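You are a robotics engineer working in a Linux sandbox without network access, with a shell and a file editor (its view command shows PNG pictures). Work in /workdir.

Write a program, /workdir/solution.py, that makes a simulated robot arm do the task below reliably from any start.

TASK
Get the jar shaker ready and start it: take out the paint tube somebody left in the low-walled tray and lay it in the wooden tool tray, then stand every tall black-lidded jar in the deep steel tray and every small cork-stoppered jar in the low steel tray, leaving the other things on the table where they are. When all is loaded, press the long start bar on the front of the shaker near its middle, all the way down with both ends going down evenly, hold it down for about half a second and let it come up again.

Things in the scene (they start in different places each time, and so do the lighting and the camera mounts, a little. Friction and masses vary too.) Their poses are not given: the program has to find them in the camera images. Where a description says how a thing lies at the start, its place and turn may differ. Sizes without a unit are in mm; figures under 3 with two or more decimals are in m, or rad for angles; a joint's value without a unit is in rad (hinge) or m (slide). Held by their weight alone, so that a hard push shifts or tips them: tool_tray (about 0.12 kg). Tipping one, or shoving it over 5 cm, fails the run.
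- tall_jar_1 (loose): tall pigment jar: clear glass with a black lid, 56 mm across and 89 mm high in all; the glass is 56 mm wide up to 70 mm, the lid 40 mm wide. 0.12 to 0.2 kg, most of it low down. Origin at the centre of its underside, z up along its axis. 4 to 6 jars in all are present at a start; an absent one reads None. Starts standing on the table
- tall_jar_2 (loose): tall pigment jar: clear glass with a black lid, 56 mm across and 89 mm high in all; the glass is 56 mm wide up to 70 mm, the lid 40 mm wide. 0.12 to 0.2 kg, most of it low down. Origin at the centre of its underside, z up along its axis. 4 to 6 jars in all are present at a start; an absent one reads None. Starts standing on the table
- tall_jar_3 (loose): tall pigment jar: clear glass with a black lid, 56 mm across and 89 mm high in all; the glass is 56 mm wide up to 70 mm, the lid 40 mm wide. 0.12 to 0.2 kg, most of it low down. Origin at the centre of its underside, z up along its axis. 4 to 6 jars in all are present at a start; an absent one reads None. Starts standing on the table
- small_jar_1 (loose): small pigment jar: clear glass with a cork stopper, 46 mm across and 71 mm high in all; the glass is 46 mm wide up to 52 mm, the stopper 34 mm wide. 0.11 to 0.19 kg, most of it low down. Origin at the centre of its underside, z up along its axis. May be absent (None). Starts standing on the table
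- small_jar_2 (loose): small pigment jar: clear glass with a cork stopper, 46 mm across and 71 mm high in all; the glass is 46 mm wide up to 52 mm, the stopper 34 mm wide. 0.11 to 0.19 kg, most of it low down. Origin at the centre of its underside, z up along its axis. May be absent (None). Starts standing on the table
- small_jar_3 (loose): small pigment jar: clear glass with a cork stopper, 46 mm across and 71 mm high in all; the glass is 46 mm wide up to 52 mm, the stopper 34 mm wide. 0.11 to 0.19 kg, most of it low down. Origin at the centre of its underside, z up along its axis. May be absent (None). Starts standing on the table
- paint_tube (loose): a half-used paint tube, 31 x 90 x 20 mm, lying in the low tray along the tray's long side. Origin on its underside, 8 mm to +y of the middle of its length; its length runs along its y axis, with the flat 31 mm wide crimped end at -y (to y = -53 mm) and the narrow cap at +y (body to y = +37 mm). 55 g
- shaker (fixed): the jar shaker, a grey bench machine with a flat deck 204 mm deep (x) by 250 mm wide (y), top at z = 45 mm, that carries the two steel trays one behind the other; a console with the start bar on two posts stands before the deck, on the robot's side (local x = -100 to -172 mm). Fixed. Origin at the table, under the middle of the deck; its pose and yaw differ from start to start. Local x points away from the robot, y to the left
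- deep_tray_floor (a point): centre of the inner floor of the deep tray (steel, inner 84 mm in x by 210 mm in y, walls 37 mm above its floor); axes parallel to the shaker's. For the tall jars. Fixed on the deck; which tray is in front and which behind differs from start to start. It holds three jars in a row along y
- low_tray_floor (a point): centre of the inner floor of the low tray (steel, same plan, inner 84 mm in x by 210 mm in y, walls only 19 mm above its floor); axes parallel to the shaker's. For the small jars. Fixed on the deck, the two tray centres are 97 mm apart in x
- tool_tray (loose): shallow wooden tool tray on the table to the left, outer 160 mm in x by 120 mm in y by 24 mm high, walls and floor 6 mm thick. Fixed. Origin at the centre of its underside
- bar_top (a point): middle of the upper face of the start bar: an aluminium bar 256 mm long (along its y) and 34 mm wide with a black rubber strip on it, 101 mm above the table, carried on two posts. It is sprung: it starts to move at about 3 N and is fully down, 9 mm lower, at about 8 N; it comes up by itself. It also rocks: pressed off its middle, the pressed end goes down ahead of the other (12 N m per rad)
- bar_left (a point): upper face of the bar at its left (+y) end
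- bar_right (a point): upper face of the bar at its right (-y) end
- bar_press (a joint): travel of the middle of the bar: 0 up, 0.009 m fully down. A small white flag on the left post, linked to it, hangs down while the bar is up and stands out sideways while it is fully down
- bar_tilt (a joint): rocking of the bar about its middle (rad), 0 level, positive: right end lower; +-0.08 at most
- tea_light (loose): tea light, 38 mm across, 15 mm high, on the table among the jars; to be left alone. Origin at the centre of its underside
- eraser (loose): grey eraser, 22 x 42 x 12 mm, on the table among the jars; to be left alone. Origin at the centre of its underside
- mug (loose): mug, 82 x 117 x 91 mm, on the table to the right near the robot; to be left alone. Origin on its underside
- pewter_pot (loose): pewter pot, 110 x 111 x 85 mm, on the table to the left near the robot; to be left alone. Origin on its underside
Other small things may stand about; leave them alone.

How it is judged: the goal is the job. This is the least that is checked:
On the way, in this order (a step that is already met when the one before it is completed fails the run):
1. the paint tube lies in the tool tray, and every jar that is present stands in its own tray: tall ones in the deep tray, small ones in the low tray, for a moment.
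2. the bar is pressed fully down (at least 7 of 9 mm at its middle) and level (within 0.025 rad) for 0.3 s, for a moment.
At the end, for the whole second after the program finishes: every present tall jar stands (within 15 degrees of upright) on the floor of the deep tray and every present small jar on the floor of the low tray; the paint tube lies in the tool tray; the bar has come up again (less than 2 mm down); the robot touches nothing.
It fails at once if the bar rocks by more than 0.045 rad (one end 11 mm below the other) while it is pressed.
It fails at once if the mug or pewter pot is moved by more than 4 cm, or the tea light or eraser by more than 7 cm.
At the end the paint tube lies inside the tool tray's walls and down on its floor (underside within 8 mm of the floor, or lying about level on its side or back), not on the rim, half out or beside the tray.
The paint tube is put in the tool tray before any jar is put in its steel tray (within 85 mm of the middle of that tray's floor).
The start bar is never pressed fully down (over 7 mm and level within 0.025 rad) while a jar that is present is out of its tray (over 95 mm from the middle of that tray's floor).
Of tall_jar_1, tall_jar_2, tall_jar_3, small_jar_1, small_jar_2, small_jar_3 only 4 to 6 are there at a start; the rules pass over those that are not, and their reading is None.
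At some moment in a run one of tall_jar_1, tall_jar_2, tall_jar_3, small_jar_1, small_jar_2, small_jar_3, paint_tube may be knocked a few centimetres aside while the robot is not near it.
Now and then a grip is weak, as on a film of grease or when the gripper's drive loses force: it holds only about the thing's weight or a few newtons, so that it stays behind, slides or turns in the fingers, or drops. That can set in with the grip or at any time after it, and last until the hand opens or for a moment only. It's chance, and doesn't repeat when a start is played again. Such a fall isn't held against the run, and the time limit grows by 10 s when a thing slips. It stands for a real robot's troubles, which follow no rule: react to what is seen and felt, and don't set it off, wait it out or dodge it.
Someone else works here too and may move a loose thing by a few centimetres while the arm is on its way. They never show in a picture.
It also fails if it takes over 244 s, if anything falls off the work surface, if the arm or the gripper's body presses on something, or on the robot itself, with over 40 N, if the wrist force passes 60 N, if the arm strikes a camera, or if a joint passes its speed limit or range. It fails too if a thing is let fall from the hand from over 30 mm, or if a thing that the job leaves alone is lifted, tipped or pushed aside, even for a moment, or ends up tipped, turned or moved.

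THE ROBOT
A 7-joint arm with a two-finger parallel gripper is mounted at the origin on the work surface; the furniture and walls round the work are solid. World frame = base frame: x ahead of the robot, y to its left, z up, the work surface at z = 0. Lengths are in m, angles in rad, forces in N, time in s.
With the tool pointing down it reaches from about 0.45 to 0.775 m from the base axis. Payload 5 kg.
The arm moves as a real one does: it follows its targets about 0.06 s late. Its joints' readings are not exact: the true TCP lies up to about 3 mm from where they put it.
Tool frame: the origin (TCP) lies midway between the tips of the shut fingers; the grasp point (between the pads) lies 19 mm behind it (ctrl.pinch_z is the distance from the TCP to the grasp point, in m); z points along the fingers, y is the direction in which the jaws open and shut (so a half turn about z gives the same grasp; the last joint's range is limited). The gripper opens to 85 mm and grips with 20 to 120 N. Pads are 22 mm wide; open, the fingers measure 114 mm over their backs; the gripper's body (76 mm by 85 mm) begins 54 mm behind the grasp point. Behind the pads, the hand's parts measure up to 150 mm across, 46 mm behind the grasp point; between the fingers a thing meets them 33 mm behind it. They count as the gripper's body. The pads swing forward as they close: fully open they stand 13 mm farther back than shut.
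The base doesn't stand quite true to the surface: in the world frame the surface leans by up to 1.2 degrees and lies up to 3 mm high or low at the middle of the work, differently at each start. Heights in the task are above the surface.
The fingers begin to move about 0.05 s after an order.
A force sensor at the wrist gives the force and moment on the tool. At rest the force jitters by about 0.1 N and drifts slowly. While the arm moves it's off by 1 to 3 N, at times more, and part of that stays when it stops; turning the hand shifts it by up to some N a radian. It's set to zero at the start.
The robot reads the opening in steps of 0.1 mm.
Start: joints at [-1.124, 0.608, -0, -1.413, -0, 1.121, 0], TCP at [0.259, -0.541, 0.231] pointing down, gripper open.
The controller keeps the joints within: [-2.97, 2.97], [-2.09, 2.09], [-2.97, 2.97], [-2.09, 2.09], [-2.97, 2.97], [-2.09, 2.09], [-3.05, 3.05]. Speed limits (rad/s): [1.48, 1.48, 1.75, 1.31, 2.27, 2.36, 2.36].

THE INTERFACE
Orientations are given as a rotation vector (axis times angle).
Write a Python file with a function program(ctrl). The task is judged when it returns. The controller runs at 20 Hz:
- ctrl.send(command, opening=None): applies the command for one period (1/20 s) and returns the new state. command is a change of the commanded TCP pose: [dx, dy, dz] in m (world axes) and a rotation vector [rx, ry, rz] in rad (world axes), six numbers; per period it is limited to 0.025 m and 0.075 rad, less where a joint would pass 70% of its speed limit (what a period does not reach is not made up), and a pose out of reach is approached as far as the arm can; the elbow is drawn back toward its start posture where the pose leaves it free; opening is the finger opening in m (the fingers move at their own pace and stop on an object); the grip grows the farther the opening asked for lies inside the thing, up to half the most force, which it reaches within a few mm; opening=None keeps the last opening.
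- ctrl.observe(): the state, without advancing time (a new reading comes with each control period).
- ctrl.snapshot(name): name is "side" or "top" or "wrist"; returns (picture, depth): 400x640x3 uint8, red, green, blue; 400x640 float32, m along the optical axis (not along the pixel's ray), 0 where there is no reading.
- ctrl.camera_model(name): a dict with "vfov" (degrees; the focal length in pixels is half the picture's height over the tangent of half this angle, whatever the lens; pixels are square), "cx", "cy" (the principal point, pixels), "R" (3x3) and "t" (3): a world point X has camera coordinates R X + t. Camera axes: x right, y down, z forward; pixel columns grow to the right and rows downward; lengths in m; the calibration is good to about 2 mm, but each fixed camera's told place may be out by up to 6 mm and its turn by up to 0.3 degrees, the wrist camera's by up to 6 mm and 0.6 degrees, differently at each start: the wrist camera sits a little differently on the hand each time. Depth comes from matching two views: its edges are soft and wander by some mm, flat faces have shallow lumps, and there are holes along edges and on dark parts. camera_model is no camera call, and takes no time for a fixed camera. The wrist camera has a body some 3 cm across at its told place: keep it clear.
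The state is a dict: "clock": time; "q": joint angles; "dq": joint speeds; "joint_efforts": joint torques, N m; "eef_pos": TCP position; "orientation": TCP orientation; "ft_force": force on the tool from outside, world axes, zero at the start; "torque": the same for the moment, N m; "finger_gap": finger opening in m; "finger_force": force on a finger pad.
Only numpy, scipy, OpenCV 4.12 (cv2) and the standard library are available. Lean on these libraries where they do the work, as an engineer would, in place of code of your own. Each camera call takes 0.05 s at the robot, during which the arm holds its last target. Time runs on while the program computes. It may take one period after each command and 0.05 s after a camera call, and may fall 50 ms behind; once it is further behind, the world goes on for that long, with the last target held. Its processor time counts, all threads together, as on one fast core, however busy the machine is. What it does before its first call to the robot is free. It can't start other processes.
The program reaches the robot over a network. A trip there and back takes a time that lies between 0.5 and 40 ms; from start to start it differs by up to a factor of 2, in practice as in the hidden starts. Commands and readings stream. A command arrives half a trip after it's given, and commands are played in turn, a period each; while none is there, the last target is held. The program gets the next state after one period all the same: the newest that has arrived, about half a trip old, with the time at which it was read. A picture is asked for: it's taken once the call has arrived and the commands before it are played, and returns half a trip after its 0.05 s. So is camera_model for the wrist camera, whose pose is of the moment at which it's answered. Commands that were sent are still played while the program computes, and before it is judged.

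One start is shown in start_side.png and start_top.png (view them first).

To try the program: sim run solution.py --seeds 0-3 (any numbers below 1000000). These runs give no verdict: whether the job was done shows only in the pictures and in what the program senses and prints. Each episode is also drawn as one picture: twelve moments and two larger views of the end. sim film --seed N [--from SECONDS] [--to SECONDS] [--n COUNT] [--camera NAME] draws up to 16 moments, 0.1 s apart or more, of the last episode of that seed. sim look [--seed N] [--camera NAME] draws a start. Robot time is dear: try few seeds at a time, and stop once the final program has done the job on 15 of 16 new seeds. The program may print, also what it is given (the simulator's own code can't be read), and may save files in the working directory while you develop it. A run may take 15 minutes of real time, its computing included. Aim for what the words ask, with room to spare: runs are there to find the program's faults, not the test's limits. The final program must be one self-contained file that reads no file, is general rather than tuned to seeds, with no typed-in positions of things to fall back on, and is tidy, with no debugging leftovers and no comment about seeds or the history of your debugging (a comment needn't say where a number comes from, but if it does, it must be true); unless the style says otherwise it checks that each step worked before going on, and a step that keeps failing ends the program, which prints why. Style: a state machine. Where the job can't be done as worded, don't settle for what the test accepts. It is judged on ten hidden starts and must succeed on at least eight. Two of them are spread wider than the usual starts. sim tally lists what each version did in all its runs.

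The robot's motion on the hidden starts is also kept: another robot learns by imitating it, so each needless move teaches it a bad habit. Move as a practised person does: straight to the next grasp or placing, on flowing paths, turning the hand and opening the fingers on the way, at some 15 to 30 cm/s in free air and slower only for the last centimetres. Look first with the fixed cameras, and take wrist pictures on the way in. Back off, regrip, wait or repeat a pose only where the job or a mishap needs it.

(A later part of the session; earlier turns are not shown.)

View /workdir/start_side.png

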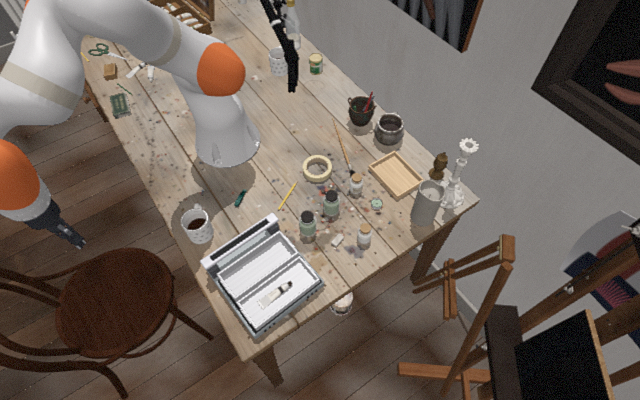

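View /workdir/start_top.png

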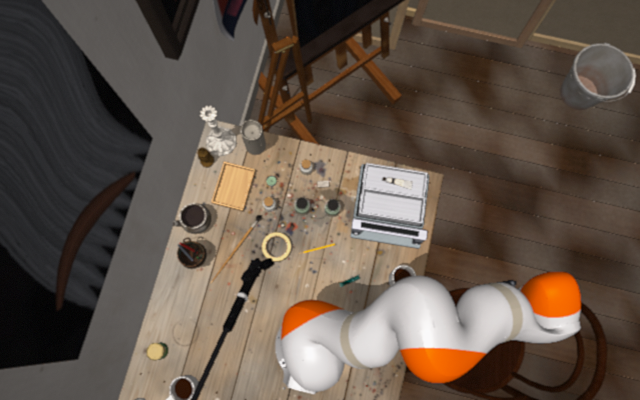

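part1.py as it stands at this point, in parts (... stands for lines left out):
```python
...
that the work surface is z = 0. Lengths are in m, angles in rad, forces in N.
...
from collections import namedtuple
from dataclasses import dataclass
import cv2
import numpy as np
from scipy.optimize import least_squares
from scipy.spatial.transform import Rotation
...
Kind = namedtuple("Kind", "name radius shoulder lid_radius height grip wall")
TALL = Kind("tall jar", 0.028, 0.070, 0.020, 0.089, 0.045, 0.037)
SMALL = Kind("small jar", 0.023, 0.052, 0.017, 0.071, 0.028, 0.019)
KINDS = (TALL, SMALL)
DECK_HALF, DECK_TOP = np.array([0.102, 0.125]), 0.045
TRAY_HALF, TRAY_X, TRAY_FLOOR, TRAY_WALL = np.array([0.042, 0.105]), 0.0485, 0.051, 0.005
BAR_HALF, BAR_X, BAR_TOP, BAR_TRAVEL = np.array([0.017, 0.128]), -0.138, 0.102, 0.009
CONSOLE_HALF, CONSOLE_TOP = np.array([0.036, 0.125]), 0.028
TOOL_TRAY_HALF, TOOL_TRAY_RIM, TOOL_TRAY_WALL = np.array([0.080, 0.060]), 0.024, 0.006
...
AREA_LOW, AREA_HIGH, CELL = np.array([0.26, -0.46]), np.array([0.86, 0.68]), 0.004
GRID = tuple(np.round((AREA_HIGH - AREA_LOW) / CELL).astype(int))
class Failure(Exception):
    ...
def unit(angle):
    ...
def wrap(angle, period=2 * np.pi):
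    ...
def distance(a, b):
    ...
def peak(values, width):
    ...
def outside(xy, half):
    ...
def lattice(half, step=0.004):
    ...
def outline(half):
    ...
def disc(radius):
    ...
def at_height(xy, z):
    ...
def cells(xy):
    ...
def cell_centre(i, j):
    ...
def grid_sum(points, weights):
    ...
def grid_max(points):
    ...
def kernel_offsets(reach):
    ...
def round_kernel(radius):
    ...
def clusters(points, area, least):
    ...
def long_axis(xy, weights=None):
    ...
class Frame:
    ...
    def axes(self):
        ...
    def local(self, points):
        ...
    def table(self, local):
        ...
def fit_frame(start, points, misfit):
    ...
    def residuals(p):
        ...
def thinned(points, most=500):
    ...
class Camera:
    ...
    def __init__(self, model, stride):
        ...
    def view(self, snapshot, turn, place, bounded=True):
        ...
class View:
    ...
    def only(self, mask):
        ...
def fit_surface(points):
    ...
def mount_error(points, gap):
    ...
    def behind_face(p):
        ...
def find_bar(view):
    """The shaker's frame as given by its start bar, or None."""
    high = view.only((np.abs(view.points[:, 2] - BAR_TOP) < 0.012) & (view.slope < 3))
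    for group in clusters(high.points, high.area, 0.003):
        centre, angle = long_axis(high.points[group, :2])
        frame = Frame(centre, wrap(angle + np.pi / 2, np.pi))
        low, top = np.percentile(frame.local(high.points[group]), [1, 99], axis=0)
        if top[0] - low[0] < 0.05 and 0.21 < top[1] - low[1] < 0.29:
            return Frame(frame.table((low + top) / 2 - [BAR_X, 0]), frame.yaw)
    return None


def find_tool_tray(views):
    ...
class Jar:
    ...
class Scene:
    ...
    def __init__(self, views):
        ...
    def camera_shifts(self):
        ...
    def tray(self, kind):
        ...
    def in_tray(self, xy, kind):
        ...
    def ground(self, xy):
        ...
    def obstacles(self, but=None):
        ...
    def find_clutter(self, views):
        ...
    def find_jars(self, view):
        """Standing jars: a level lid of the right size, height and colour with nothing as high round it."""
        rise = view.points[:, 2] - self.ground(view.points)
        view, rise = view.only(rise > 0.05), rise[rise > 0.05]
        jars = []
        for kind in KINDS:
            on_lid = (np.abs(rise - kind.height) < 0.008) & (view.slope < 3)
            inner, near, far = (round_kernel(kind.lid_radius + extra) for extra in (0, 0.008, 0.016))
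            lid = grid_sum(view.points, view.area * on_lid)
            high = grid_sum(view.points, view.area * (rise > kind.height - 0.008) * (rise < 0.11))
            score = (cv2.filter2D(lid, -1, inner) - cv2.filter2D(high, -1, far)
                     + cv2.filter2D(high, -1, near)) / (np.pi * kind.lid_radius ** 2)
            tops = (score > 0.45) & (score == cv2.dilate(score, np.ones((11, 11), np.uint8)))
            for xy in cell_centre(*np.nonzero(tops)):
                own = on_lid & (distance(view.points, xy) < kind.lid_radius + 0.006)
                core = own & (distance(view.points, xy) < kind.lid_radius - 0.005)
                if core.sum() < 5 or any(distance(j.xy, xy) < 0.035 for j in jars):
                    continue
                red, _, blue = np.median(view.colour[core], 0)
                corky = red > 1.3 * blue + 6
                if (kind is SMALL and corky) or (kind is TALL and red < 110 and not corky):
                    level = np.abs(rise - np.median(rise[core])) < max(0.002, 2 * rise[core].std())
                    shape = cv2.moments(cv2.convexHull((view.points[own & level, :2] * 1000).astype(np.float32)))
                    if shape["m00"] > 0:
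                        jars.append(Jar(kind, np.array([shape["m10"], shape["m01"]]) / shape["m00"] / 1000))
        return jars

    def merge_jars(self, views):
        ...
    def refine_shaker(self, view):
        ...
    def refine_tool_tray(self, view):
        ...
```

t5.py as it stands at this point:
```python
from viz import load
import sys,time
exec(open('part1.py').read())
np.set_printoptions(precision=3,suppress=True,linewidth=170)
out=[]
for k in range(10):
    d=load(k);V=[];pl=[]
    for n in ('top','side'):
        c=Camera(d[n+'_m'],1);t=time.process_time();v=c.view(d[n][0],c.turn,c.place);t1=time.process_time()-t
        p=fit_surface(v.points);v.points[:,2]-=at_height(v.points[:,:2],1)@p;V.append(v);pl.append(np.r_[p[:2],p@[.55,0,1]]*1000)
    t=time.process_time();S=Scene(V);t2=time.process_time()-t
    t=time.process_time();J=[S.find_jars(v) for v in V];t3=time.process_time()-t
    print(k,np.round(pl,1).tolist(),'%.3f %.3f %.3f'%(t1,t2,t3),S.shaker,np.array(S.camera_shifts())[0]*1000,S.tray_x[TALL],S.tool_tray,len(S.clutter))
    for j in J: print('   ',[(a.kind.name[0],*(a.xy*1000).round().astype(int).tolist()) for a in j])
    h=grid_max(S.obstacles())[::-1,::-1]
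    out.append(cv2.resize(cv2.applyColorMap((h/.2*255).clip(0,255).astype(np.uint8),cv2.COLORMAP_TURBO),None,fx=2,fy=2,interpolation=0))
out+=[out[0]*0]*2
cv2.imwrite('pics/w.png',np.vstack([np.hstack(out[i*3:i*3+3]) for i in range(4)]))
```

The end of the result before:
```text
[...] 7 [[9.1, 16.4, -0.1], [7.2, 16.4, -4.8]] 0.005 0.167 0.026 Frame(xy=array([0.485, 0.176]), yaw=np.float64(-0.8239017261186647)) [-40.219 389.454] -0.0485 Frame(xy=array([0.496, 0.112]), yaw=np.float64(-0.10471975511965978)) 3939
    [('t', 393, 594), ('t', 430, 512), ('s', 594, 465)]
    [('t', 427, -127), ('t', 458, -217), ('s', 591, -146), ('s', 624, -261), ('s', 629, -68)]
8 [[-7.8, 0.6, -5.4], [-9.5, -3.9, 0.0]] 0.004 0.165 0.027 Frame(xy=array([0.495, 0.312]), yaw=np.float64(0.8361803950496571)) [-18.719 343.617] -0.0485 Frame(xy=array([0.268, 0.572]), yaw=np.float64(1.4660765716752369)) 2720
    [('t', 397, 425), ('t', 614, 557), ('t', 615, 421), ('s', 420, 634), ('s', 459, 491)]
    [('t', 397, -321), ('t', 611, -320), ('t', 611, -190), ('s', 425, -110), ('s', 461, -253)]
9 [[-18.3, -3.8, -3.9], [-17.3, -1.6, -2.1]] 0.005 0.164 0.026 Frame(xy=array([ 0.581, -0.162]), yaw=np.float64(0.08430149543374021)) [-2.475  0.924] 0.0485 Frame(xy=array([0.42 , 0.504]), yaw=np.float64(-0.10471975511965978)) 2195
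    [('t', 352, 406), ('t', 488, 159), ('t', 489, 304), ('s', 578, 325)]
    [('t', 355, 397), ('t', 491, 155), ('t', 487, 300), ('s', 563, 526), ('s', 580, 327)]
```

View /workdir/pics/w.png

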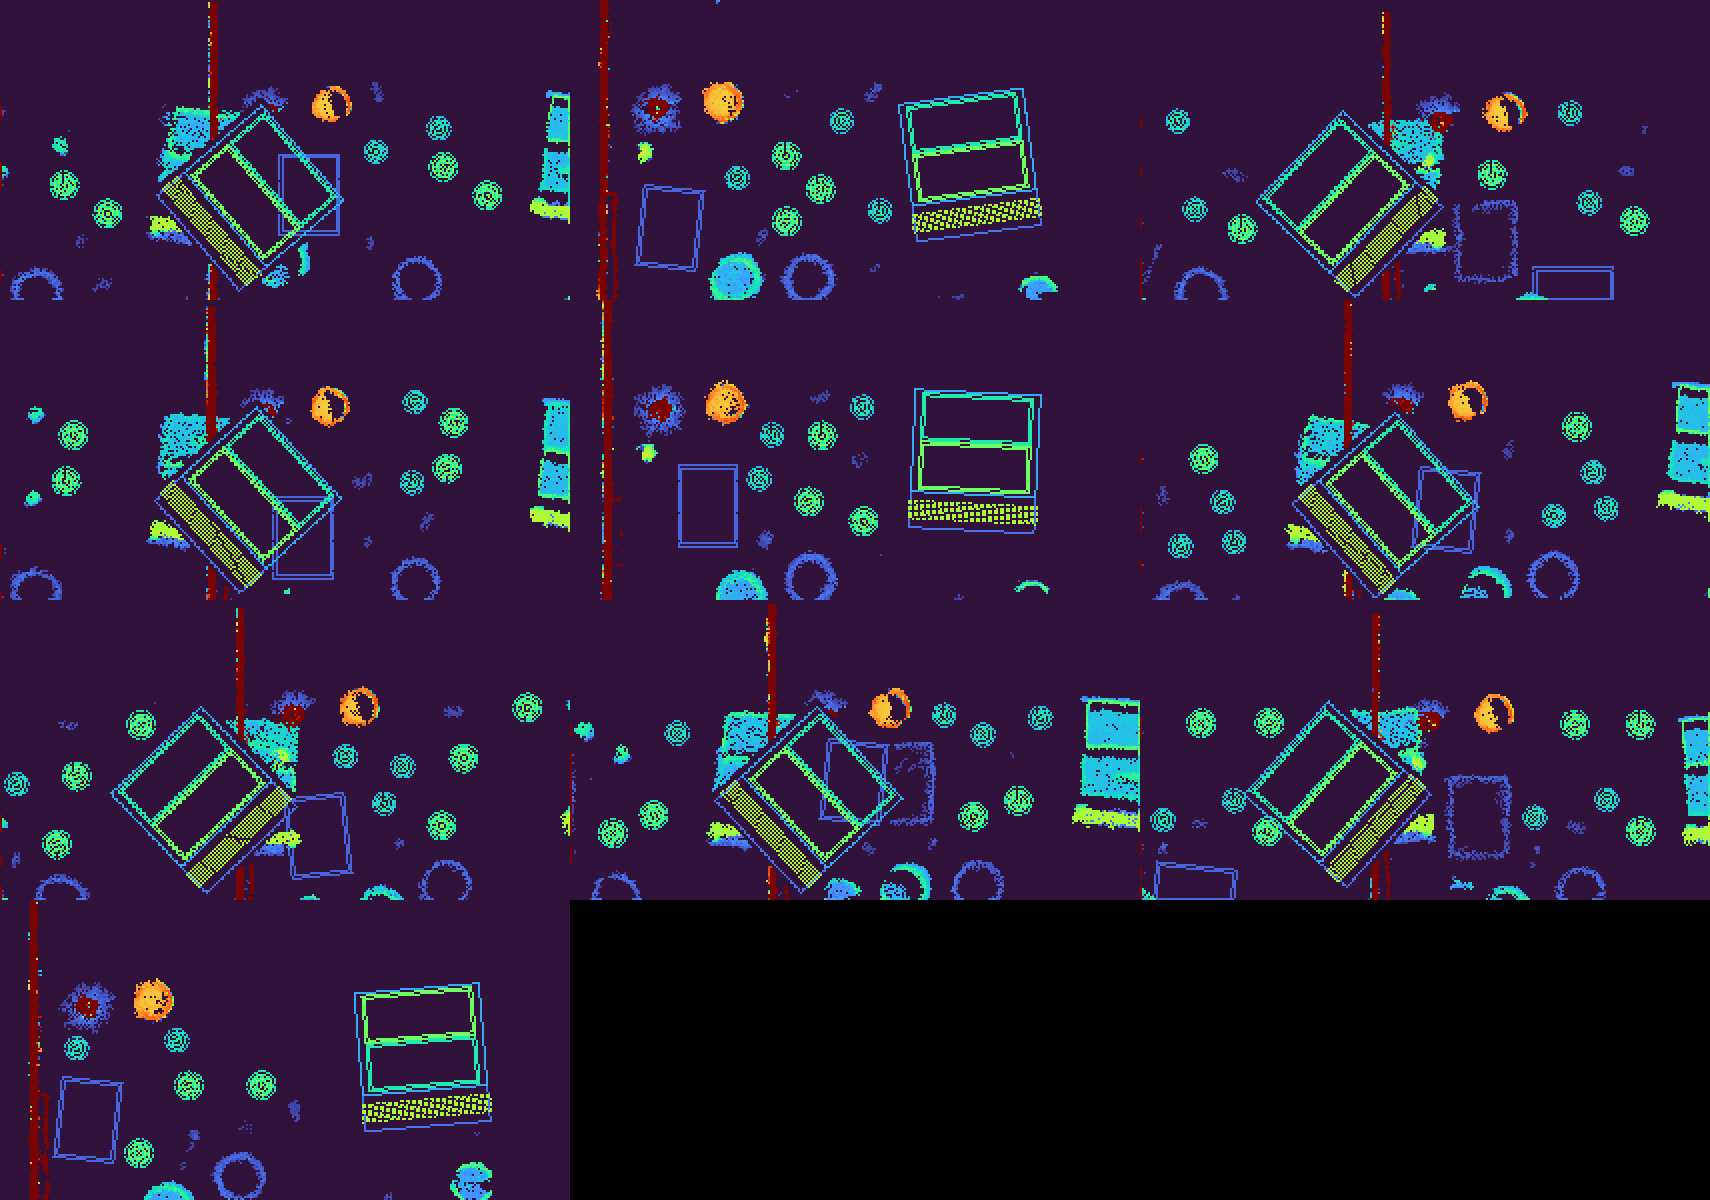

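```bash
cd /workdir; python3 - <<'E'
s=open('part1.py').read()
s=s.replace("""    high = view.only((np.abs(view.points[:, 2] - BAR_TOP) < 0.012) & (view.slope < 3))
""","""    high = view.only(view.points[:, 2] > BAR_TOP - 0.012)
""").replace("""        if top[0] - low[0] < 0.05 and 0.21 < top[1] - low[1] < 0.29:""","""        flat = np.percentile(high.points[group, 2], 90) < BAR_TOP + 0.015
        if flat and top[0] - low[0] < 0.06 and 0.21 < top[1] - low[1] < 0.29:""")
open('part1.py','w').write(s)
s=s.replace("(np.abs(rise - kind.height) < 0.008) & (view.slope < 3)","np.abs(rise - kind.height) < 0.010").replace("score > 0.45","score > 0.25")
s=s.replace("                corky = red","                DBG.append((kind.name[0],(xy*1000).astype(int),round(float(score[cells(xy[None])][0]),2),np.median(view.colour[core],0),(1000*np.percentile(rise[distance(view.points,xy)<.012],[10,50,90])).round()))\n                corky = red")
open('p1d.py','w').write('DBG=[]\n'+s)
t=open('t5.py').read().replace('part1.py','p1d.py').replace("t=time.process_time();J=","DBG.clear();t=time.process_time();J=").replace("    for j in J: print(","    for a in DBG: print('      ',*a)\n    for j in []: print(")
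open('t6.py','w').write(t)
E
python3 t6.py
```

```text
0 [[0.6, 14.8, -1.5], [-7.3, 14.6, 1.9]] 0.004 0.177 0.038 Frame(xy=array([ 0.569, -0.167]), yaw=np.float64(-0.14440083248192925)) [-2.59  1.65] 0.0485 Frame(xy=array([0.484, 0.412]), yaw=np.float64(0.0)) 2226
       t [470  57] 0.91 [52. 50. 47.] [83. 90. 94.]
       t [526 145] 0.76 [52. 50. 47.] [83. 87. 91.]
       t [558 530] 0.4 [87.5 65.5 33. ] [ 96. 105. 112.]
       s [338 430] 0.35 [152. 148. 137.] [53. 64. 76.]
       s [350 510] 0.26 [71.  65.5 57.5] [58. 67. 69.]
       s [ 418 -258] 0.52 [252. 252. 252.] [65. 74. 80.]
       s [ 422 -198] 0.32 [78.  78.  77.5] [74. 76. 83.]
       s [ 434 -146] 0.4 [60.  61.  60.5] [68. 74. 79.]
       s [442 -98] 0.48 [56. 57. 56.] [68. 72. 78.]
       s [446 -38] 0.65 [254. 254. 254.] [70. 74. 80.]
       s [558 282] 0.84 [189.  145.   90.5] [65. 72. 76.]
       s [606 153] 0.75 [189.5 146.   91. ] [63. 71. 74.]
       t [302 610] 0.33 [124. 123. 121.] [ 96. 257. 379.]
       t [394 610] 0.37 [124. 123. 121.] [ 95. 263. 379.]
       t [458 614] 0.38 [123. 122. 120.] [ 91. 243. 388.]
       t [478  57] 0.88 [54. 52. 51.] [85. 88. 90.]
       t [514 610] 0.34 [123. 122. 121.] [102. 274. 411.]
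       t [534 149] 0.9 [55. 53. 52.] [87. 90. 93.]
       t [558 534] 0.62 [92.5 74.  48.5] [ 95. 103. 111.]
       t [630 602] 0.39 [123. 122. 120.] [114. 297. 416.]
       t [642 506] 0.39 [138. 134. 128.] [ 67. 172. 254.]
       t [666 350] 0.35 [94.  90.5 85. ] [ 99. 139. 157.]
       t [686 610] 0.35 [122.5 120.5 119. ] [102. 276. 408.]
       t [746 610] 0.32 [119.5 118.  116. ] [108. 280. 411.]
       t [794 610] 0.28 [122. 121. 119.] [103. 282. 412.]
       t [858 610] 0.3 [121. 119. 118.] [104. 284. 413.]
       s [ 262 -254] 1.08 [141.  141.5 139.5] [55. 70. 78.]
       s [310 506] 0.43 [79.5 73.  67.5] [51. 67. 77.]
       s [358 438] 0.57 [89. 85. 80.] [59. 67. 75.]
       s [ 418 -250] 0.7 [229. 227. 229.] [69. 72. 76.]
       s [ 426 -206] 0.45 [54. 54. 54.] [72. 76. 79.]
       s [ 434 -166] 0.43 [53. 54. 55.] [65. 73. 76.]
       s [ 438 -138] 0.46 [58. 61. 62.] [65. 72. 75.]
       s [442 -82] 0.38 [52. 51. 53.] [72. 75. 78.]
       s [450 -45] 0.73 [230.5 228.5 231.5] [68. 72. 76.]
       s [546 610] 0.29 [123. 123. 120.] [107. 293. 413.]
       s [558 530] 0.54 [59.5 49.  34. ] [ 75.  97. 109.]
       s [562 286] 0.93 [171.5 144.  110.5] [71. 72. 76.]
       s [610 157] 0.85 [171. 144. 110.] [67. 72. 74.]
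       s [630 610] 0.35 [124. 123. 121.] [102. 283. 413.]
1 [[-21.2, 4.3, -1.1], [-21.1, -1.4, -1.6]] 0.005 0.184 0.046 Frame(xy=array([ 0.565, -0.115]), yaw=np.float64(0.1300571635078569)) [ 4.12  -5.271] -0.0485 Frame(xy=array([0.404, 0.48 ]), yaw=np.float64(-0.10471975511965978)) 2481
       t [414 245] 0.91 [48. 46. 41.] [86. 91. 97.]
       t [478 178] 0.81 [49. 46. 41.] [84. 90. 93.]
       t [546 249] 0.83 [49. 46. 42.] [83. 89. 95.]
       t [554 538] 0.47 [91. 67. 32.] [ 92. 100. 110.]
       t [638 506] 0.28 [180.  172.  152.5] [ 72. 149. 250.]
       t [638 510] 0.28 [153.5 147.5 130.5] [ 74. 183. 255.]
       t [642 506] 0.28 [188. 180. 160.] [ 74. 171. 248.]
       t [642 510] 0.28 [139.5 133.5 119. ] [107. 235. 255.]
       s [262 318] 0.26 [154.5 147.5 135. ] [54. 59. 69.]
       s [262 385] 0.36 [164. 158. 144.] [55. 62. 71.]
       s [ 290 -282] 0.26 [117.5 115.5 107.5] [55. 64. 71.]
       s [410 -34] 0.67 [195. 200. 188.] [67. 74. 77.]
       s [418 -78] 0.39 [67.5 68.5 64. ] [70. 76. 81.]
       s [ 430 -154] 0.41 [50.  49.  46.5] [68. 72. 77.]
       s [434  62] 0.85 [185. 139.  82.] [69. 74. 78.]
       s [ 438 -238] 0.64 [235.  239.  231.5] [69. 72. 79.]
       s [502 346] 0.83 [185. 139.  82.] [68. 73. 77.]
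       s [550 534] 0.32 [63.  46.5 23. ] [ 74.  95. 108.]
       s [610 137] 0.8 [187. 141.  83.] [63. 72. 76.]
       t [278 618] 0.37 [143. 138. 133.] [ 94. 250. 378.]
       t [330 614] 0.28 [142. 137. 131.] [ 94. 268. 383.]
       t [358 618] 0.3 [142. 138. 132.] [100. 264. 382.]
       t [382 614] 0.32 [142. 137. 132.] [100. 263. 385.]
       t [418 249] 0.94 [57. 53. 50.] [85. 88. 92.]
       t [442 614] 0.37 [139. 134. 129.] [ 95. 254. 379.]
       t [482 182] 0.97 [58. 54. 51.] [84. 88. 91.]
       t [522 614] 0.38 [141. 137. 131.] [101. 285. 424.]
       t [554 245] 0.94 [58. 55. 51.] [87. 91. 93.]
       t [558 538] 0.63 [108.   84.   53.5] [ 91. 104. 111.]
       t [634 614] 0.34 [141. 136. 131.] [109. 294. 427.]
       t [638 510] 0.33 [205.  198.  187.5] [ 64. 182. 258.]
       t [642 510] 0.33 [209. 201. 192.] [ 62. 160. 255.]
       t [666 350] 0.27 [119.  113.  102.5] [ 65. 120. 153.]
       t [666 610] 0.27 [140. 135. 130.] [108. 295. 427.]
       t [722 610] 0.27 [138.  133.  128.5] [100. 281. 415.]
       t [766 610] 0.31 [137. 132. 127.] [106. 291. 417.]
       t [826 610] 0.3 [139.  133.5 129. ] [105. 284. 416.]
       s [262 342] 0.34 [57.  49.5 45.5] [55. 69. 75.]
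       s [266 389] 0.74 [131. 122. 113.] [52. 70. 78.]
       s [298 389] 0.3 [83.5 74.  65. ] [52. 62. 78.]
       s [ 302 -246] 0.44 [152. 147. 144.] [54. 71. 82.]
       s [322 314] 0.54 [98. 90. 83.] [53. 65. 77.]
       s [338 366] 0.34 [82.5 74.  70. ] [52. 62. 72.]
       s [418 -34] 0.76 [176. 176. 172.] [68. 73. 76.]
       s [422 -86] 0.49 [54. 54. 51.] [70. 74. 77.]
       s [ 430 -146] 0.41 [55.  54.5 53.5] [66. 75. 78.]
       s [ 438 -170] 0.4 [57.  54.5 55. ] [65. 75. 78.]
       s [442  57] 0.92 [180. 148. 111.] [68. 71. 73.]
       s [ 446 -238] 0.79 [211. 212. 208.] [67. 72. 75.]
       s [506 346] 0.98 [179. 149. 111.] [63. 72. 76.]
       s [538 610] 0.26 [141. 136. 131.] [108. 296. 424.]
       s [562 530] 0.6 [91.  72.  46.5] [ 60.  89. 109.]
       s [618 141] 0.94 [179. 147. 110.] [66. 71. 75.]
       s [626 610] 0.31 [140.  134.5 129. ] [105. 298. 429.]
2 [[12.3, 5.3, 1.6], [18.5, 0.7, -2.5]] 0.004 0.181 0.039 Frame(xy=array([ 0.551, -0.172]), yaw=np.float64(0.031168232076928426)) [3.249 3.992] -0.0485 Frame(xy=array([0.4  , 0.408]), yaw=np.float64(0.0)) 1940
       t [434 114] 0.85 [51. 49. 47.] [82. 88. 93.]
       t [526 397] 0.87 [51. 48. 46.] [83. 88. 96.]
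       t [554 526] 0.44 [84. 64. 32.] [ 88. 102. 110.]
       s [266 294] 0.25 [137.  132.5 125. ] [54. 66. 71.]
       s [ 410 -109] 0.42 [68. 70. 71.] [63. 70. 76.]
       s [410 -78] 0.7 [188. 192. 198.] [66. 72. 77.]
       s [ 414 -278] 0.76 [246.5 249.  251. ] [67. 71. 79.]
       s [ 414 -158] 0.49 [58.5 60.5 61. ] [64. 72. 77.]
       s [ 414 -134] 0.47 [48.5 50.  50.5] [66. 71. 76.]
       s [ 418 -210] 0.39 [49.5 51.  52. ] [70. 74. 79.]
       s [474 206] 0.94 [191. 147.  93.] [63. 69. 74.]
       s [650 242] 0.91 [189.  145.5  93. ] [70. 73. 79.]
       t [286 606] 0.32 [112. 110. 108.] [ 94. 256. 383.]
       t [334 610] 0.27 [112. 110. 108.] [ 94. 249. 381.]
       t [398 606] 0.37 [111. 108. 106.] [ 98. 263. 383.]
       t [438 110] 0.97 [55. 52. 50.] [86. 89. 93.]
       t [466 606] 0.34 [110. 108. 106.] [103. 292. 424.]
       t [526 606] 0.36 [110. 108. 106.] [108. 295. 424.]
       t [534 393] 1.06 [54. 52. 49.] [87. 90. 92.]
       t [558 530] 0.57 [94. 74. 46.] [ 97. 104. 109.]
       t [638 606] 0.42 [110. 107. 106.] [106. 284. 422.]
       t [714 602] 0.29 [108. 105. 104.] [110. 286. 417.]
       t [778 606] 0.26 [108. 105. 104.] [107. 284. 414.]
       t [826 606] 0.37 [108.  106.  104.5] [109. 291. 416.]
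       s [ 262 -234] 0.25 [182.  181.  178.5] [55. 70. 80.]
       s [262 298] 0.7 [80.5 74.5 72. ] [59. 67. 75.]
       s [ 310 -258] 0.34 [124.  122.  120.5] [53. 71. 82.]
       s [ 414 -194] 0.46 [52. 52. 53.] [69. 74. 76.]
       s [ 414 -126] 0.51 [58.5 56.5 58.5] [66. 75. 79.]
       s [414 -70] 0.61 [216. 216. 219.] [59. 72. 76.]
       s [ 418 -282] 0.72 [218. 219. 221.] [70. 73. 76.]
       s [474 202] 0.93 [171. 142. 108.] [67. 72. 75.]
       s [630 606] 0.36 [110. 108. 106.] [107. 294. 425.]
       s [654 242] 0.95 [171. 143. 109.] [66. 69. 73.]
3 [[0.7, 20.1, -1.0], [3.5, 18.3, -7.6]] 0.005 0.189 0.041 Frame(xy=array([ 0.563, -0.161]), yaw=np.float64(-0.1045899385456237)) [0.155 3.632] -0.0485 Frame(xy=array([0.4  , 0.428]), yaw=np.float64(0.0)) 1915
       t [530 141] 0.88 [54. 51. 47.] [83. 89. 94.]
       t [558 534] 0.48 [70.5 53.  26. ] [ 76.  95. 103.]
       t [558 538] 0.48 [71. 53. 26.] [ 86.  96. 104.]
       t [562 534] 0.48 [69. 51. 25.] [ 77.  96. 103.]
       t [562 538] 0.48 [71. 53. 27.] [ 87.  97. 105.]
       t [626 125] 0.89 [54. 51. 47.] [82. 87. 94.]
       s [ 310 -290] 0.27 [67.5 60.5 55. ] [56. 65. 77.]
       s [ 414 -250] 0.65 [246. 247. 248.] [70. 75. 80.]
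       s [ 418 -194] 0.31 [58.  58.5 59.5] [66. 76. 81.]
       s [ 426 -170] 0.39 [62.5 62.5 63. ] [71. 75. 81.]
       s [ 426 -130] 0.38 [59.  58.5 59.5] [66. 74. 77.]
       s [438 -34] 0.7 [247. 248. 249.] [67. 74. 79.]
       s [502 210] 0.69 [199.  151.5  93. ] [65. 70. 77.]
       s [558 534] 0.42 [52. 40. 21.] [ 76.  95. 103.]
       s [670 206] 0.68 [201. 153.  94.] [61. 66. 74.]
       t [266 606] 0.37 [123.  121.  120.5] [104. 264. 377.]
       t [306 606] 0.31 [122. 121. 120.] [107. 265. 383.]
       t [342 614] 0.25 [122. 120. 119.] [ 97. 248. 380.]
       t [382 614] 0.28 [122. 120. 119.] [ 97. 263. 382.]
       t [414 610] 0.28 [120. 119. 117.] [100. 252. 381.]
       t [458 610] 0.32 [119. 118. 117.] [ 98. 264. 391.]
       t [534 610] 0.43 [121.  120.  117.5] [103. 283. 416.]
       t [538 137] 0.9 [63. 60. 59.] [86. 89. 93.]
       t [558 534] 0.65 [82. 65. 45.] [ 79.  99. 108.]
       t [626 125] 0.97 [63. 61. 59.] [87. 91. 93.]
       t [634 610] 0.44 [120. 118. 117.] [101. 285. 422.]
       t [638 506] 0.26 [128.5 125.5 120.5] [ 66. 187. 257.]
       t [677 354] 0.36 [99.5 95.5 90.5] [ 71. 118. 150.]
       t [686 610] 0.26 [120. 119. 117.] [ 97. 277. 409.]
       t [746 614] 0.27 [117. 115. 114.] [104. 271. 413.]
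       t [782 614] 0.26 [118. 116. 115.] [107. 272. 407.]
       t [842 610] 0.26 [118. 117. 115.] [111. 289. 417.]
       s [ 314 -298] 0.36 [146. 145. 144.] [57. 71. 82.]
       s [ 414 -250] 0.74 [228. 231. 234.] [70. 72. 75.]
       s [ 422 -214] 0.39 [54. 54. 56.] [65. 75. 78.]
       s [ 426 -166] 0.48 [53. 53. 55.] [70. 74. 77.]
       s [ 430 -126] 0.4 [55. 54. 56.] [68. 74. 77.]
       s [ 434 -102] 0.48 [53.5 51.5 53.5] [66. 73. 76.]
       s [442 -42] 0.64 [230. 232. 235.] [63. 75. 80.]
       s [506 210] 0.91 [192. 163. 126.] [67. 71. 76.]
       s [546 610] 0.3 [120.5 119.  117. ] [102. 284. 416.]
       s [566 530] 0.86 [67.5 54.  36. ] [ 64.  87. 105.]
       s [634 610] 0.4 [120. 119. 117.] [101. 285. 422.]
       s [638 506] 0.28 [114.  111.5 107. ] [ 66. 187. 257.]
       s [670 202] 1.0 [191. 162. 126.] [70. 73. 75.]
4 [[-2.2, 19.5, -5.2], [-0.3, 19.5, -3.4]] 0.005 0.183 0.042 Frame(xy=array([ 0.572, -0.131]), yaw=np.float64(-0.050110934862367174)) [-0.318  0.57 ] -0.0485 Frame(xy=array([0.448, 0.404]), yaw=np.float64(0.0)) 1904
       t [410  98] 0.8 [59. 55. 51.] [82. 86. 93.]
       t [454 202] 0.88 [58. 54. 50.] [83. 90. 95.]
       t [554 530] 0.47 [105.  78.  37.] [ 85.  98. 110.]
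       t [586 178] 0.87 [57. 54. 49.] [84. 89. 94.]
       s [262 377] 0.28 [61.  50.5 45.5] [51. 64. 74.]
       s [262 381] 0.28 [63. 54. 47.] [52. 65. 74.]
       s [298 318] 0.26 [138. 131. 120.] [54. 63. 71.]
       s [ 426 -230] 0.55 [251. 252. 253.] [69. 75. 81.]
       s [ 430 -182] 0.37 [71. 71. 73.] [68. 74. 79.]
       s [ 434 -158] 0.36 [63. 61. 62.] [71. 76. 80.]
       s [ 434 -106] 0.4 [54. 53. 53.] [67. 71. 78.]
       s [438 -18] 0.68 [250.5 251.5 253. ] [64. 72. 77.]
       s [498 302] 0.74 [223. 168. 101.] [66. 72. 76.]
       s [554 526] 0.36 [59. 44. 21.] [ 74.  96. 108.]
       s [582 273] 0.58 [222. 167. 102.] [58. 64. 70.]
       s [642  94] 0.86 [222.5 167.5 102. ] [63. 70. 76.]
       s [642 498] 0.32 [154. 147. 134.] [ 74. 182. 248.]
       t [286 610] 0.27 [112. 108. 104.] [ 95. 245. 374.]
       t [314 610] 0.33 [111.5 106.  102.5] [ 94. 246. 375.]
       t [362 610] 0.33 [113.  107.5 103. ] [ 96. 249. 376.]
       t [410 610] 0.26 [110.5 105.5 102. ] [ 95. 240. 379.]
       t [422  94] 0.93 [64. 59. 55.] [87. 91. 94.]
       t [458 206] 0.92 [63.  59.  56.5] [87. 89. 93.]
       t [466 606] 0.32 [110.  105.5 102. ] [105. 271. 405.]
       t [522 610] 0.38 [110. 106. 102.] [ 98. 273. 408.]
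       t [554 526] 0.66 [76. 57. 38.] [ 85.  99. 110.]
       t [590 178] 0.96 [64. 59. 55.] [88. 91. 94.]
       t [622 610] 0.4 [110.  105.  101.5] [ 95. 275. 411.]
       t [634 506] 0.32 [182. 174. 166.] [ 67. 170. 259.]
       t [638 506] 0.32 [184. 176. 167.] [ 67. 157. 256.]
       t [670 610] 0.27 [109.  105.  101.5] [100. 278. 411.]
       t [738 610] 0.35 [109. 103. 100.] [101. 271. 411.]
       t [854 610] 0.26 [109. 104.  99.] [101. 276. 412.]
       s [262 381] 0.32 [116.  103.5  91.5] [51. 65. 81.]
       s [ 282 -266] 0.32 [115. 110. 107.] [54. 72. 83.]
       s [ 290 -242] 0.3 [112. 107. 104.] [53. 72. 84.]
       s [290 310] 0.59 [88. 80. 77.] [55. 65. 78.]
       s [ 430 -230] 0.77 [239. 237. 241.] [73. 76. 79.]
       s [ 430 -190] 0.39 [50. 46. 47.] [68. 73. 77.]
       s [ 434 -142] 0.43 [53.5 48.5 50.5] [69. 74. 77.]
       s [434 -98] 0.5 [54. 48. 49.] [73. 75. 78.]
       s [442 -18] 0.71 [239.  238.  240.5] [71. 74. 77.]
       s [502 306] 1.04 [197. 162. 122.] [70. 74. 75.]
       s [542 610] 0.26 [111.  105.5 102. ] [ 99. 280. 408.]
       s [558 522] 0.58 [69.5 53.  34. ] [ 60.  90. 107.]
       s [590 277] 1.06 [197.5 163.  123. ] [68. 70. 73.]
       s [626 610] 0.39 [111. 106. 102.] [ 96. 271. 410.]
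       s [642 494] 0.25 [89.  86.  78.5] [ 68. 171. 250.]
       s [646  98] 1.02 [198. 163. 124.] [70. 72. 75.]
5 [[-10.2, 0.9, -7.2], [-15.8, -0.8, 0.1]] 0.005 0.184 0.042 Frame(xy=array([ 0.575, -0.149]), yaw=np.float64(-0.11775163306102954)) [ 3.362 -1.507] 0.0485 Frame(xy=array([0.436, 0.416]), yaw=np.float64(-0.10471975511965978)) 1517
       t [550 530] 0.43 [89. 67. 31.] [ 92. 102. 107.]
       t [554 530] 0.43 [91. 69. 31.] [ 95. 103. 109.]
       t [598 153] 0.85 [57. 54. 51.] [87. 92. 98.]
       s [ 266 -214] 0.26 [170. 167. 161.] [60. 70. 77.]
       s [282 294] 0.28 [104. 101.  91.] [54. 66. 72.]
       s [ 294 -202] 0.27 [200. 203. 202.] [55. 67. 73.]
       s [ 330 -262] 0.25 [133. 134. 133.] [54. 69. 77.]
       s [ 422 -238] 0.67 [251. 252. 253.] [66. 72. 77.]
       s [422 198] 0.83 [222. 172. 106.] [66. 71. 77.]
       s [ 430 -198] 0.39 [57.  57.  58.5] [72. 77. 81.]
       s [430  94] 0.87 [223. 173. 105.] [67. 73. 79.]
       s [ 438 -142] 0.36 [53. 53. 55.] [68. 73. 80.]
       s [442 -82] 0.41 [62.  62.  63.5] [71. 74. 81.]
       s [450 -30] 0.7 [251. 252. 253.] [68. 76. 82.]
       s [510 114] 0.84 [222. 172. 106.] [62. 70. 75.]
       t [262 610] 0.43 [105. 101.  97.] [ 91. 255. 381.]
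       t [ 326 -246] 0.25 [146. 136. 135.] [56. 74. 83.]
       t [346 610] 0.31 [104. 100.  97.] [ 97. 262. 382.]
       t [406 610] 0.28 [104. 101.  97.] [ 97. 254. 380.]
       t [462 614] 0.28 [103.  99.  97.] [100. 280. 412.]
       t [526 610] 0.38 [102.  99.  95.] [109. 292. 419.]
       t [550 526] 0.8 [89. 72. 52.] [ 94. 100. 110.]
       t [598 153] 1.0 [74. 68. 62.] [88. 90. 93.]
       t [622 610] 0.35 [101.5  98.   96. ] [108. 296. 423.]
       t [634 506] 0.37 [144. 138. 132.] [ 70. 192. 256.]
       t [666 346] 0.27 [89. 83. 76.] [ 62. 110. 154.]
       t [674 610] 0.31 [101.  98.  95.] [110. 292. 419.]
       t [714 610] 0.3 [98.5 96.5 93. ] [106. 288. 415.]
       t [754 610] 0.3 [97. 96. 93.] [109. 288. 416.]
       t [826 610] 0.32 [98. 95. 93.] [106. 289. 417.]
       s [ 262 -210] 0.48 [133. 130. 126.] [59. 71. 82.]
       s [262 377] 0.38 [115. 108. 102.] [51. 64. 74.]
       s [ 266 -266] 0.66 [116. 112. 110.] [57. 70. 79.]
       s [302 334] 0.57 [78. 69. 65.] [57. 68. 74.]
       s [ 334 -246] 0.35 [127. 125. 122.] [54. 72. 83.]
       s [418 198] 0.93 [181. 152. 116.] [66. 70. 73.]
       s [ 430 -242] 0.63 [222. 221. 223.] [60. 70. 74.]
       s [430  98] 0.92 [181.5 152.  116. ] [70. 74. 76.]
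       s [ 434 -190] 0.42 [68. 64. 65.] [70. 76. 79.]
       s [ 442 -122] 0.44 [72. 68. 67.] [64. 74. 76.]
       s [446 -94] 0.43 [71. 68. 66.] [65. 74. 77.]
       s [450 -26] 0.68 [223. 222. 224.] [71. 74. 76.]
       s [506 121] 0.87 [181. 152. 116.] [68. 71. 74.]
       s [554 522] 0.51 [74. 62. 49.] [ 66.  93. 104.]
6 [[-17.1, 3.2, 2.5], [-13.2, 3.8, -6.2]] 0.004 0.182 0.041 Frame(xy=array([ 0.569, -0.16 ]), yaw=np.float64(-0.035344552410641494)) [0.677 6.135] -0.0485 Frame(xy=array([0.404, 0.46 ]), yaw=np.float64(0.0)) 1520
       t [418 210] 0.86 [70. 64. 57.] [82. 91. 96.]
       t [554 174] 0.86 [67. 61. 56.] [85. 89. 95.]
       t [558 534] 0.51 [95.5 74.5 43.5] [ 97. 106. 113.]
       t [654  41] 0.94 [65. 60. 56.] [81. 90. 97.]
       t [790 614] 0.25 [80. 79. 78.] [ 88. 229. 334.]
       s [286 338] 0.26 [75.  64.  56.5] [52. 60. 72.]
       s [ 426 -182] 0.38 [80. 78. 79.] [70. 74. 80.]
       s [ 430 -262] 0.57 [239. 238. 240.] [68. 76. 82.]
       s [ 430 -150] 0.41 [69.5 67.5 67.5] [70. 75. 79.]
       s [ 430 -113] 0.38 [85.  83.  83.5] [70. 74. 81.]
       s [434 -53] 0.69 [196.5 194.5 197. ] [65. 73. 80.]
       s [462 330] 0.65 [192. 149.  96.] [60. 67. 73.]
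       s [538 290] 0.93 [190.5 147.5  95.5] [65. 69. 74.]
       s [558 406] 0.84 [190.5 147.   95.5] [68. 72. 78.]
       t [266 614] 0.26 [110. 109. 110.] [107. 268. 386.]
       t [374 614] 0.44 [110. 107. 109.] [ 96. 258. 382.]
       t [422 210] 0.93 [53. 50. 50.] [85. 87. 89.]
       t [462 618] 0.3 [106. 105. 106.] [100. 268. 393.]
       t [538 614] 0.36 [108. 106. 107.] [108. 283. 422.]
       t [558 169] 0.93 [53. 50. 50.] [86. 90. 93.]
       t [562 534] 0.79 [92.  71.5 45.5] [ 97. 103. 109.]
       t [634 606] 0.35 [107. 106. 107.] [112. 307. 430.]
       t [650 510] 0.31 [174. 170. 168.] [ 62. 176. 252.]
       t [658 346] 0.34 [80. 76. 73.] [ 67. 113. 156.]
       t [662  37] 0.97 [54.5 52.  51. ] [88. 90. 93.]
       t [698 610] 0.33 [107. 105. 106.] [106. 290. 417.]
       t [822 614] 0.33 [106. 105. 105.] [106. 288. 420.]
       s [262 310] 0.52 [114. 108. 100.] [59. 70. 74.]
       s [290 330] 0.5 [70. 63. 62.] [54. 63. 75.]
       s [ 306 -310] 0.35 [143. 143. 144.] [56. 73. 83.]
       s [ 430 -262] 0.77 [225. 222. 226.] [58. 73. 76.]
       s [ 430 -206] 0.45 [49. 49. 52.] [71. 74. 77.]
       s [ 434 -113] 0.44 [47.  46.5 50. ] [70. 75. 78.]
       s [438 -49] 0.69 [224. 223. 226.] [58. 74. 79.]
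       s [470 326] 1.03 [177. 148. 115.] [63. 70. 74.]
       s [542 290] 0.9 [176. 148. 113.] [64. 71. 74.]
       s [566 401] 1.01 [175.5 146.  112. ] [64. 72. 77.]
       s [566 526] 0.61 [67.  53.5 36.5] [ 61.  89. 106.]
       s [642 510] 0.27 [99.  96.5 95.5] [ 66. 196. 257.]
       s [646 510] 0.27 [99.  96.5 96. ] [ 63. 189. 252.]
7 [[9.1, 16.4, -0.1], [7.2, 16.4, -4.8]] 0.004 0.185 0.043 Frame(xy=array([ 0.567, -0.124]), yaw=np.float64(-0.07711020399691382)) [-3.329 -0.422] 0.0485 Frame(xy=array([0.508, 0.352]), yaw=np.float64(0.10471975511965978)) 2516
       t [430 206] 0.93 [48. 45. 43.] [85. 91. 95.]
       t [466 121] 0.84 [47. 44. 41.] [84. 89. 94.]
       t [550 534] 0.42 [79.5 58.5 25. ] [ 94. 104. 112.]
       s [262 389] 0.55 [131. 128. 120.] [53. 63. 71.]
       s [266 306] 0.41 [111.5 108.  100.5] [54. 65. 74.]
       s [ 318 -278] 0.39 [152.5 151.  146.5] [55. 67. 74.]
       s [322 318] 0.26 [117. 113. 105.] [53. 64. 71.]
       s [ 418 -218] 0.76 [241. 242. 243.] [65. 72. 77.]
       s [ 426 -158] 0.42 [48.5 48.5 49. ] [64. 71. 77.]
       s [ 434 -102] 0.33 [35. 35. 34.] [68. 74. 79.]
       s [434 -66] 0.43 [46. 46. 46.] [68. 72. 80.]
       s [438  -6] 0.77 [245.  245.5 246. ] [66. 71. 76.]
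       s [594 186] 0.8 [183. 140.  87.] [63. 74. 79.]
       s [630  78] 0.86 [185. 141.  88.] [66. 72. 77.]
       s [642 265] 0.87 [183. 140.  86.] [65. 70. 76.]
       t [262 610] 0.3 [120.5 117.5 116. ] [ 97. 273. 385.]
       t [ 326 -250] 0.31 [175. 175. 176.] [60. 77. 86.]
       t [370 614] 0.39 [121.5 118.5 116. ] [ 95. 258. 384.]
       t [406 614] 0.35 [120.5 118.  115. ] [ 97. 259. 380.]
       t [438 210] 1.04 [92. 84. 77.] [87. 90. 93.]
       t [470 121] 0.98 [87. 81. 75.] [87. 90. 93.]
       t [470 614] 0.32 [119.5 117.  114. ] [104. 275. 416.]
       t [526 614] 0.4 [119. 117. 114.] [105. 281. 413.]
       t [554 534] 0.65 [110.  93.  70.] [ 88. 100. 110.]
       t [630 614] 0.47 [118. 116. 114.] [100. 281. 414.]
       t [634 506] 0.35 [142.5 139.5 133. ] [ 59. 139. 257.]
       t [634 510] 0.35 [135.5 131.5 126. ] [ 59. 181. 259.]
       t [662 342] 0.34 [107.  99.  90.] [ 64. 113. 157.]
       t [670 614] 0.35 [116.  114.5 112.5] [103. 280. 414.]
       t [722 618] 0.29 [114. 112. 111.] [ 98. 270. 412.]
       t [758 614] 0.27 [113. 112. 110.] [108. 282. 415.]
       t [782 614] 0.32 [113. 112. 110.] [103. 287. 416.]
       t [858 614] 0.44 [113. 111. 109.] [105. 286. 412.]
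       s [ 262 -214] 0.61 [133. 133. 130.] [53. 72. 82.]
       s [262 389] 0.76 [101.5  95.5  86.5] [55. 76. 79.]
       s [ 266 -278] 0.54 [121.5 119.  119. ] [56. 73. 81.]
       s [298 314] 0.55 [131. 126. 116.] [59. 69. 75.]
       s [326 330] 0.59 [92.5 83.5 77. ] [53. 67. 75.]
       s [ 330 -250] 0.32 [127.5 128.  126. ] [54. 74. 86.]
       s [ 426 -218] 0.86 [249. 251. 254.] [71. 74. 76.]
       s [ 430 -150] 0.5 [55. 57. 55.] [72. 74. 77.]
       s [438 -70] 0.43 [80. 80. 82.] [68. 74. 78.]
       s [442  -6] 0.67 [246.  248.5 251.5] [69. 73. 76.]
       s [558 530] 0.7 [93.5 80.5 65. ] [ 63.  91. 108.]
       s [602 190] 0.94 [197. 169. 133.] [68. 72. 74.]
       s [634  78] 0.93 [198. 170. 134.] [69. 71. 75.]
       s [642 269] 1.03 [198. 169. 133.] [70. 73. 77.]
8 [[-7.8, 0.6, -5.4], [-9.5, -3.9, 0.0]] 0.005 0.185 0.044 Frame(xy=array([ 0.56 , -0.122]), yaw=np.float64(0.08724147787357728)) [ 1.021 -0.032] 0.0485 Frame(xy=array([0.456, 0.4  ]), yaw=np.float64(0.0)) 1997
       t [418  82] 0.9 [58. 54. 48.] [82. 87. 94.]
       t [554 534] 0.56 [101.   72.5  33.5] [ 95. 102. 109.]
       t [634 214] 0.95 [57. 52. 47.] [85. 92. 98.]
       t [638  78] 0.79 [57.  53.  47.5] [78. 86. 94.]
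       s [302 342] 0.29 [71. 59. 49.] [54. 64. 72.]
       s [414 -30] 0.75 [235. 239. 245.] [69. 74. 80.]
       s [ 422 -130] 0.4 [59. 58. 58.] [69. 76. 80.]
       s [ 430 -186] 0.43 [58. 57. 57.] [68. 73. 79.]
       s [ 434 -238] 0.63 [251. 252. 254.] [69. 74. 80.]
       s [446 290] 0.77 [223.  166.5  98. ] [65. 69. 76.]
       s [482 149] 0.86 [224. 166.  97.] [64. 70. 76.]
       t [270 610] 0.28 [127. 121. 114.] [ 95. 248. 378.]
       t [ 310 -294] 0.28 [150. 142. 136.] [57. 73. 86.]
       t [338 610] 0.35 [127. 120. 114.] [ 94. 258. 381.]
       t [414 602] 0.34 [125. 119. 112.] [ 99. 258. 378.]
       t [422  74] 0.96 [95. 87. 79.] [88. 90. 92.]
       t [466 606] 0.35 [126. 120. 112.] [ 99. 282. 409.]
       t [530 602] 0.36 [125. 119. 111.] [105. 293. 427.]
       t [554 526] 0.65 [120.   97.5  69. ] [ 90. 103. 111.]
       t [626 602] 0.36 [124. 118. 111.] [104. 296. 426.]
       t [634 498] 0.28 [155. 146. 137.] [ 64. 171. 259.]
       t [638  74] 0.88 [93. 86. 79.] [86. 89. 93.]
       t [638 206] 1.07 [92. 82. 73.] [89. 92. 94.]
       t [638 498] 0.28 [166.5 158.  147. ] [ 63. 151. 256.]
       t [642 498] 0.28 [166.5 158.  147. ] [ 65. 160. 251.]
       t [646 498] 0.28 [172. 165. 153.] [ 66. 164. 252.]
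       t [674 602] 0.27 [123. 118. 112.] [108. 288. 423.]
       t [677 342] 0.31 [112.  102.5  90.5] [ 67. 114. 153.]
       t [722 602] 0.26 [121. 116. 109.] [110. 291. 418.]
       t [746 602] 0.26 [120. 114. 108.] [104. 284. 415.]
       t [790 602] 0.27 [121. 115. 109.] [114. 285. 416.]
       t [846 602] 0.3 [120. 114. 108.] [108. 290. 418.]
       s [262 306] 0.5 [88. 79. 68.] [55. 65. 75.]
       s [262 381] 0.27 [136.5 124.5 112. ] [50. 58. 78.]
       s [262 385] 0.27 [147. 136. 123.] [51. 69. 79.]
       s [298 342] 0.51 [91.  81.  71.5] [55. 67. 77.]
       s [ 310 -298] 0.37 [134.5 130.  124. ] [55. 72. 85.]
       s [418 -66] 0.41 [92.  86.5 83. ] [69. 75. 77.]
       s [418 -26] 0.65 [241.5 242.  247. ] [57. 75. 78.]
       s [422 -90] 0.43 [94. 88. 85.] [65. 73. 76.]
       s [ 430 -182] 0.43 [100.5  95.5  94. ] [64. 72. 75.]
       s [ 434 -238] 0.76 [241. 242. 247.] [71. 74. 77.]
       s [450 286] 0.93 [202. 168. 128.] [67. 70. 73.]
       s [486 145] 0.86 [201.5 168.5 129. ] [67. 71. 74.]
       s [538 602] 0.25 [126.  119.5 112.5] [106. 291. 425.]
       s [562 518] 0.69 [93. 76. 57.] [ 61.  85. 104.]
       s [626 602] 0.3 [125. 119. 112.] [104. 296. 426.]
9 [[-18.3, -3.8, -3.9], [-17.3, -1.6, -2.1]] 0.004 0.183 0.040 Frame(xy=array([ 0.581, -0.162]), yaw=np.float64(0.08307428853074228)) [-4.056  1.292] 0.0485 Frame(xy=array([0.42 , 0.504]), yaw=np.float64(-0.10471975511965978)) 2227
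       t [354 406] 0.66 [56. 53. 50.] [79. 85. 89.]
       t [486 302] 0.86 [57. 53. 50.] [81. 88. 92.]
       t [490 161] 0.78 [57. 53. 50.] [83. 89. 92.]
       t [558 534] 0.43 [95. 71. 33.] [ 82. 101. 110.]
       t [650 506] 0.28 [223.5 218.5 202. ] [108. 229. 256.]
       s [262 314] 0.28 [163.  154.5 139.5] [51. 62. 70.]
       s [286 350] 0.27 [110.5 102.   90. ] [53. 62. 73.]
       s [ 314 -290] 0.31 [203. 196. 188.] [53. 65. 75.]
       s [434 -70] 0.66 [253. 253. 253.] [68. 72. 78.]
       s [ 442 -113] 0.46 [64. 64. 64.] [67. 74. 78.]
       s [ 450 -270] 0.62 [212.  212.5 213. ] [67. 74. 81.]
       s [ 450 -214] 0.39 [73. 73. 74.] [69. 75. 82.]
       s [578 326] 0.82 [218. 166. 102.] [67. 72. 78.]
       t [270 610] 0.26 [119.5 116.5 113.5] [ 95. 255. 379.]
       t [314 610] 0.34 [119. 114. 112.] [ 98. 266. 388.]
       t [354 401] 1.02 [83.  74.5 69. ] [88. 91. 93.]
       t [390 610] 0.32 [120. 114. 112.] [ 97. 265. 385.]
       t [454 614] 0.37 [118. 113. 111.] [ 99. 268. 384.]
       t [486 302] 0.96 [85. 76. 70.] [88. 91. 94.]
       t [490 153] 0.97 [84. 78. 72.] [86. 90. 93.]
       t [526 614] 0.39 [118.  114.  111.5] [107. 289. 422.]
       t [558 534] 0.81 [113.   92.5  67. ] [ 88.  99. 108.]
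       t [630 610] 0.53 [118. 114. 112.] [103. 295. 425.]
       t [642 506] 0.39 [182.  178.  170.5] [ 60. 166. 254.]
       t [677 350] 0.31 [111.  104.5  97. ] [ 64. 111. 152.]
       t [686 614] 0.33 [116. 113. 110.] [107. 289. 421.]
       t [730 610] 0.3 [114. 111. 109.] [104. 284. 414.]
       t [810 614] 0.27 [114.5 111.  109. ] [109. 285. 418.]
       t [858 614] 0.35 [113. 111. 108.] [107. 289. 418.]
       s [ 262 -234] 0.47 [152.5 150.  146.5] [55. 71. 83.]
       s [ 262 -230] 0.47 [153.  152.  148.5] [55. 75. 84.]
       s [ 266 -302] 0.43 [145. 141. 136.] [53. 69. 79.]
       s [266 318] 0.58 [93. 87. 82.] [54. 67. 75.]
       s [ 330 -266] 0.4 [161.5 159.  157. ] [55. 71. 82.]
       s [438 -70] 0.75 [244. 241. 242.] [71. 74. 78.]
       s [ 442 -178] 0.45 [85. 81. 80.] [70. 74. 76.]
       s [ 442 -118] 0.42 [86.5 83.  82.5] [69. 73. 76.]
       s [ 454 -278] 0.72 [242.  238.5 240. ] [61. 73. 76.]
       s [562 526] 0.82 [94.5 77.5 59.5] [ 64.  83. 101.]
       s [582 326] 1.05 [193.5 165.  127.5] [68. 72. 75.]
       s [634 610] 0.34 [118. 114. 113.] [103. 292. 428.]
```

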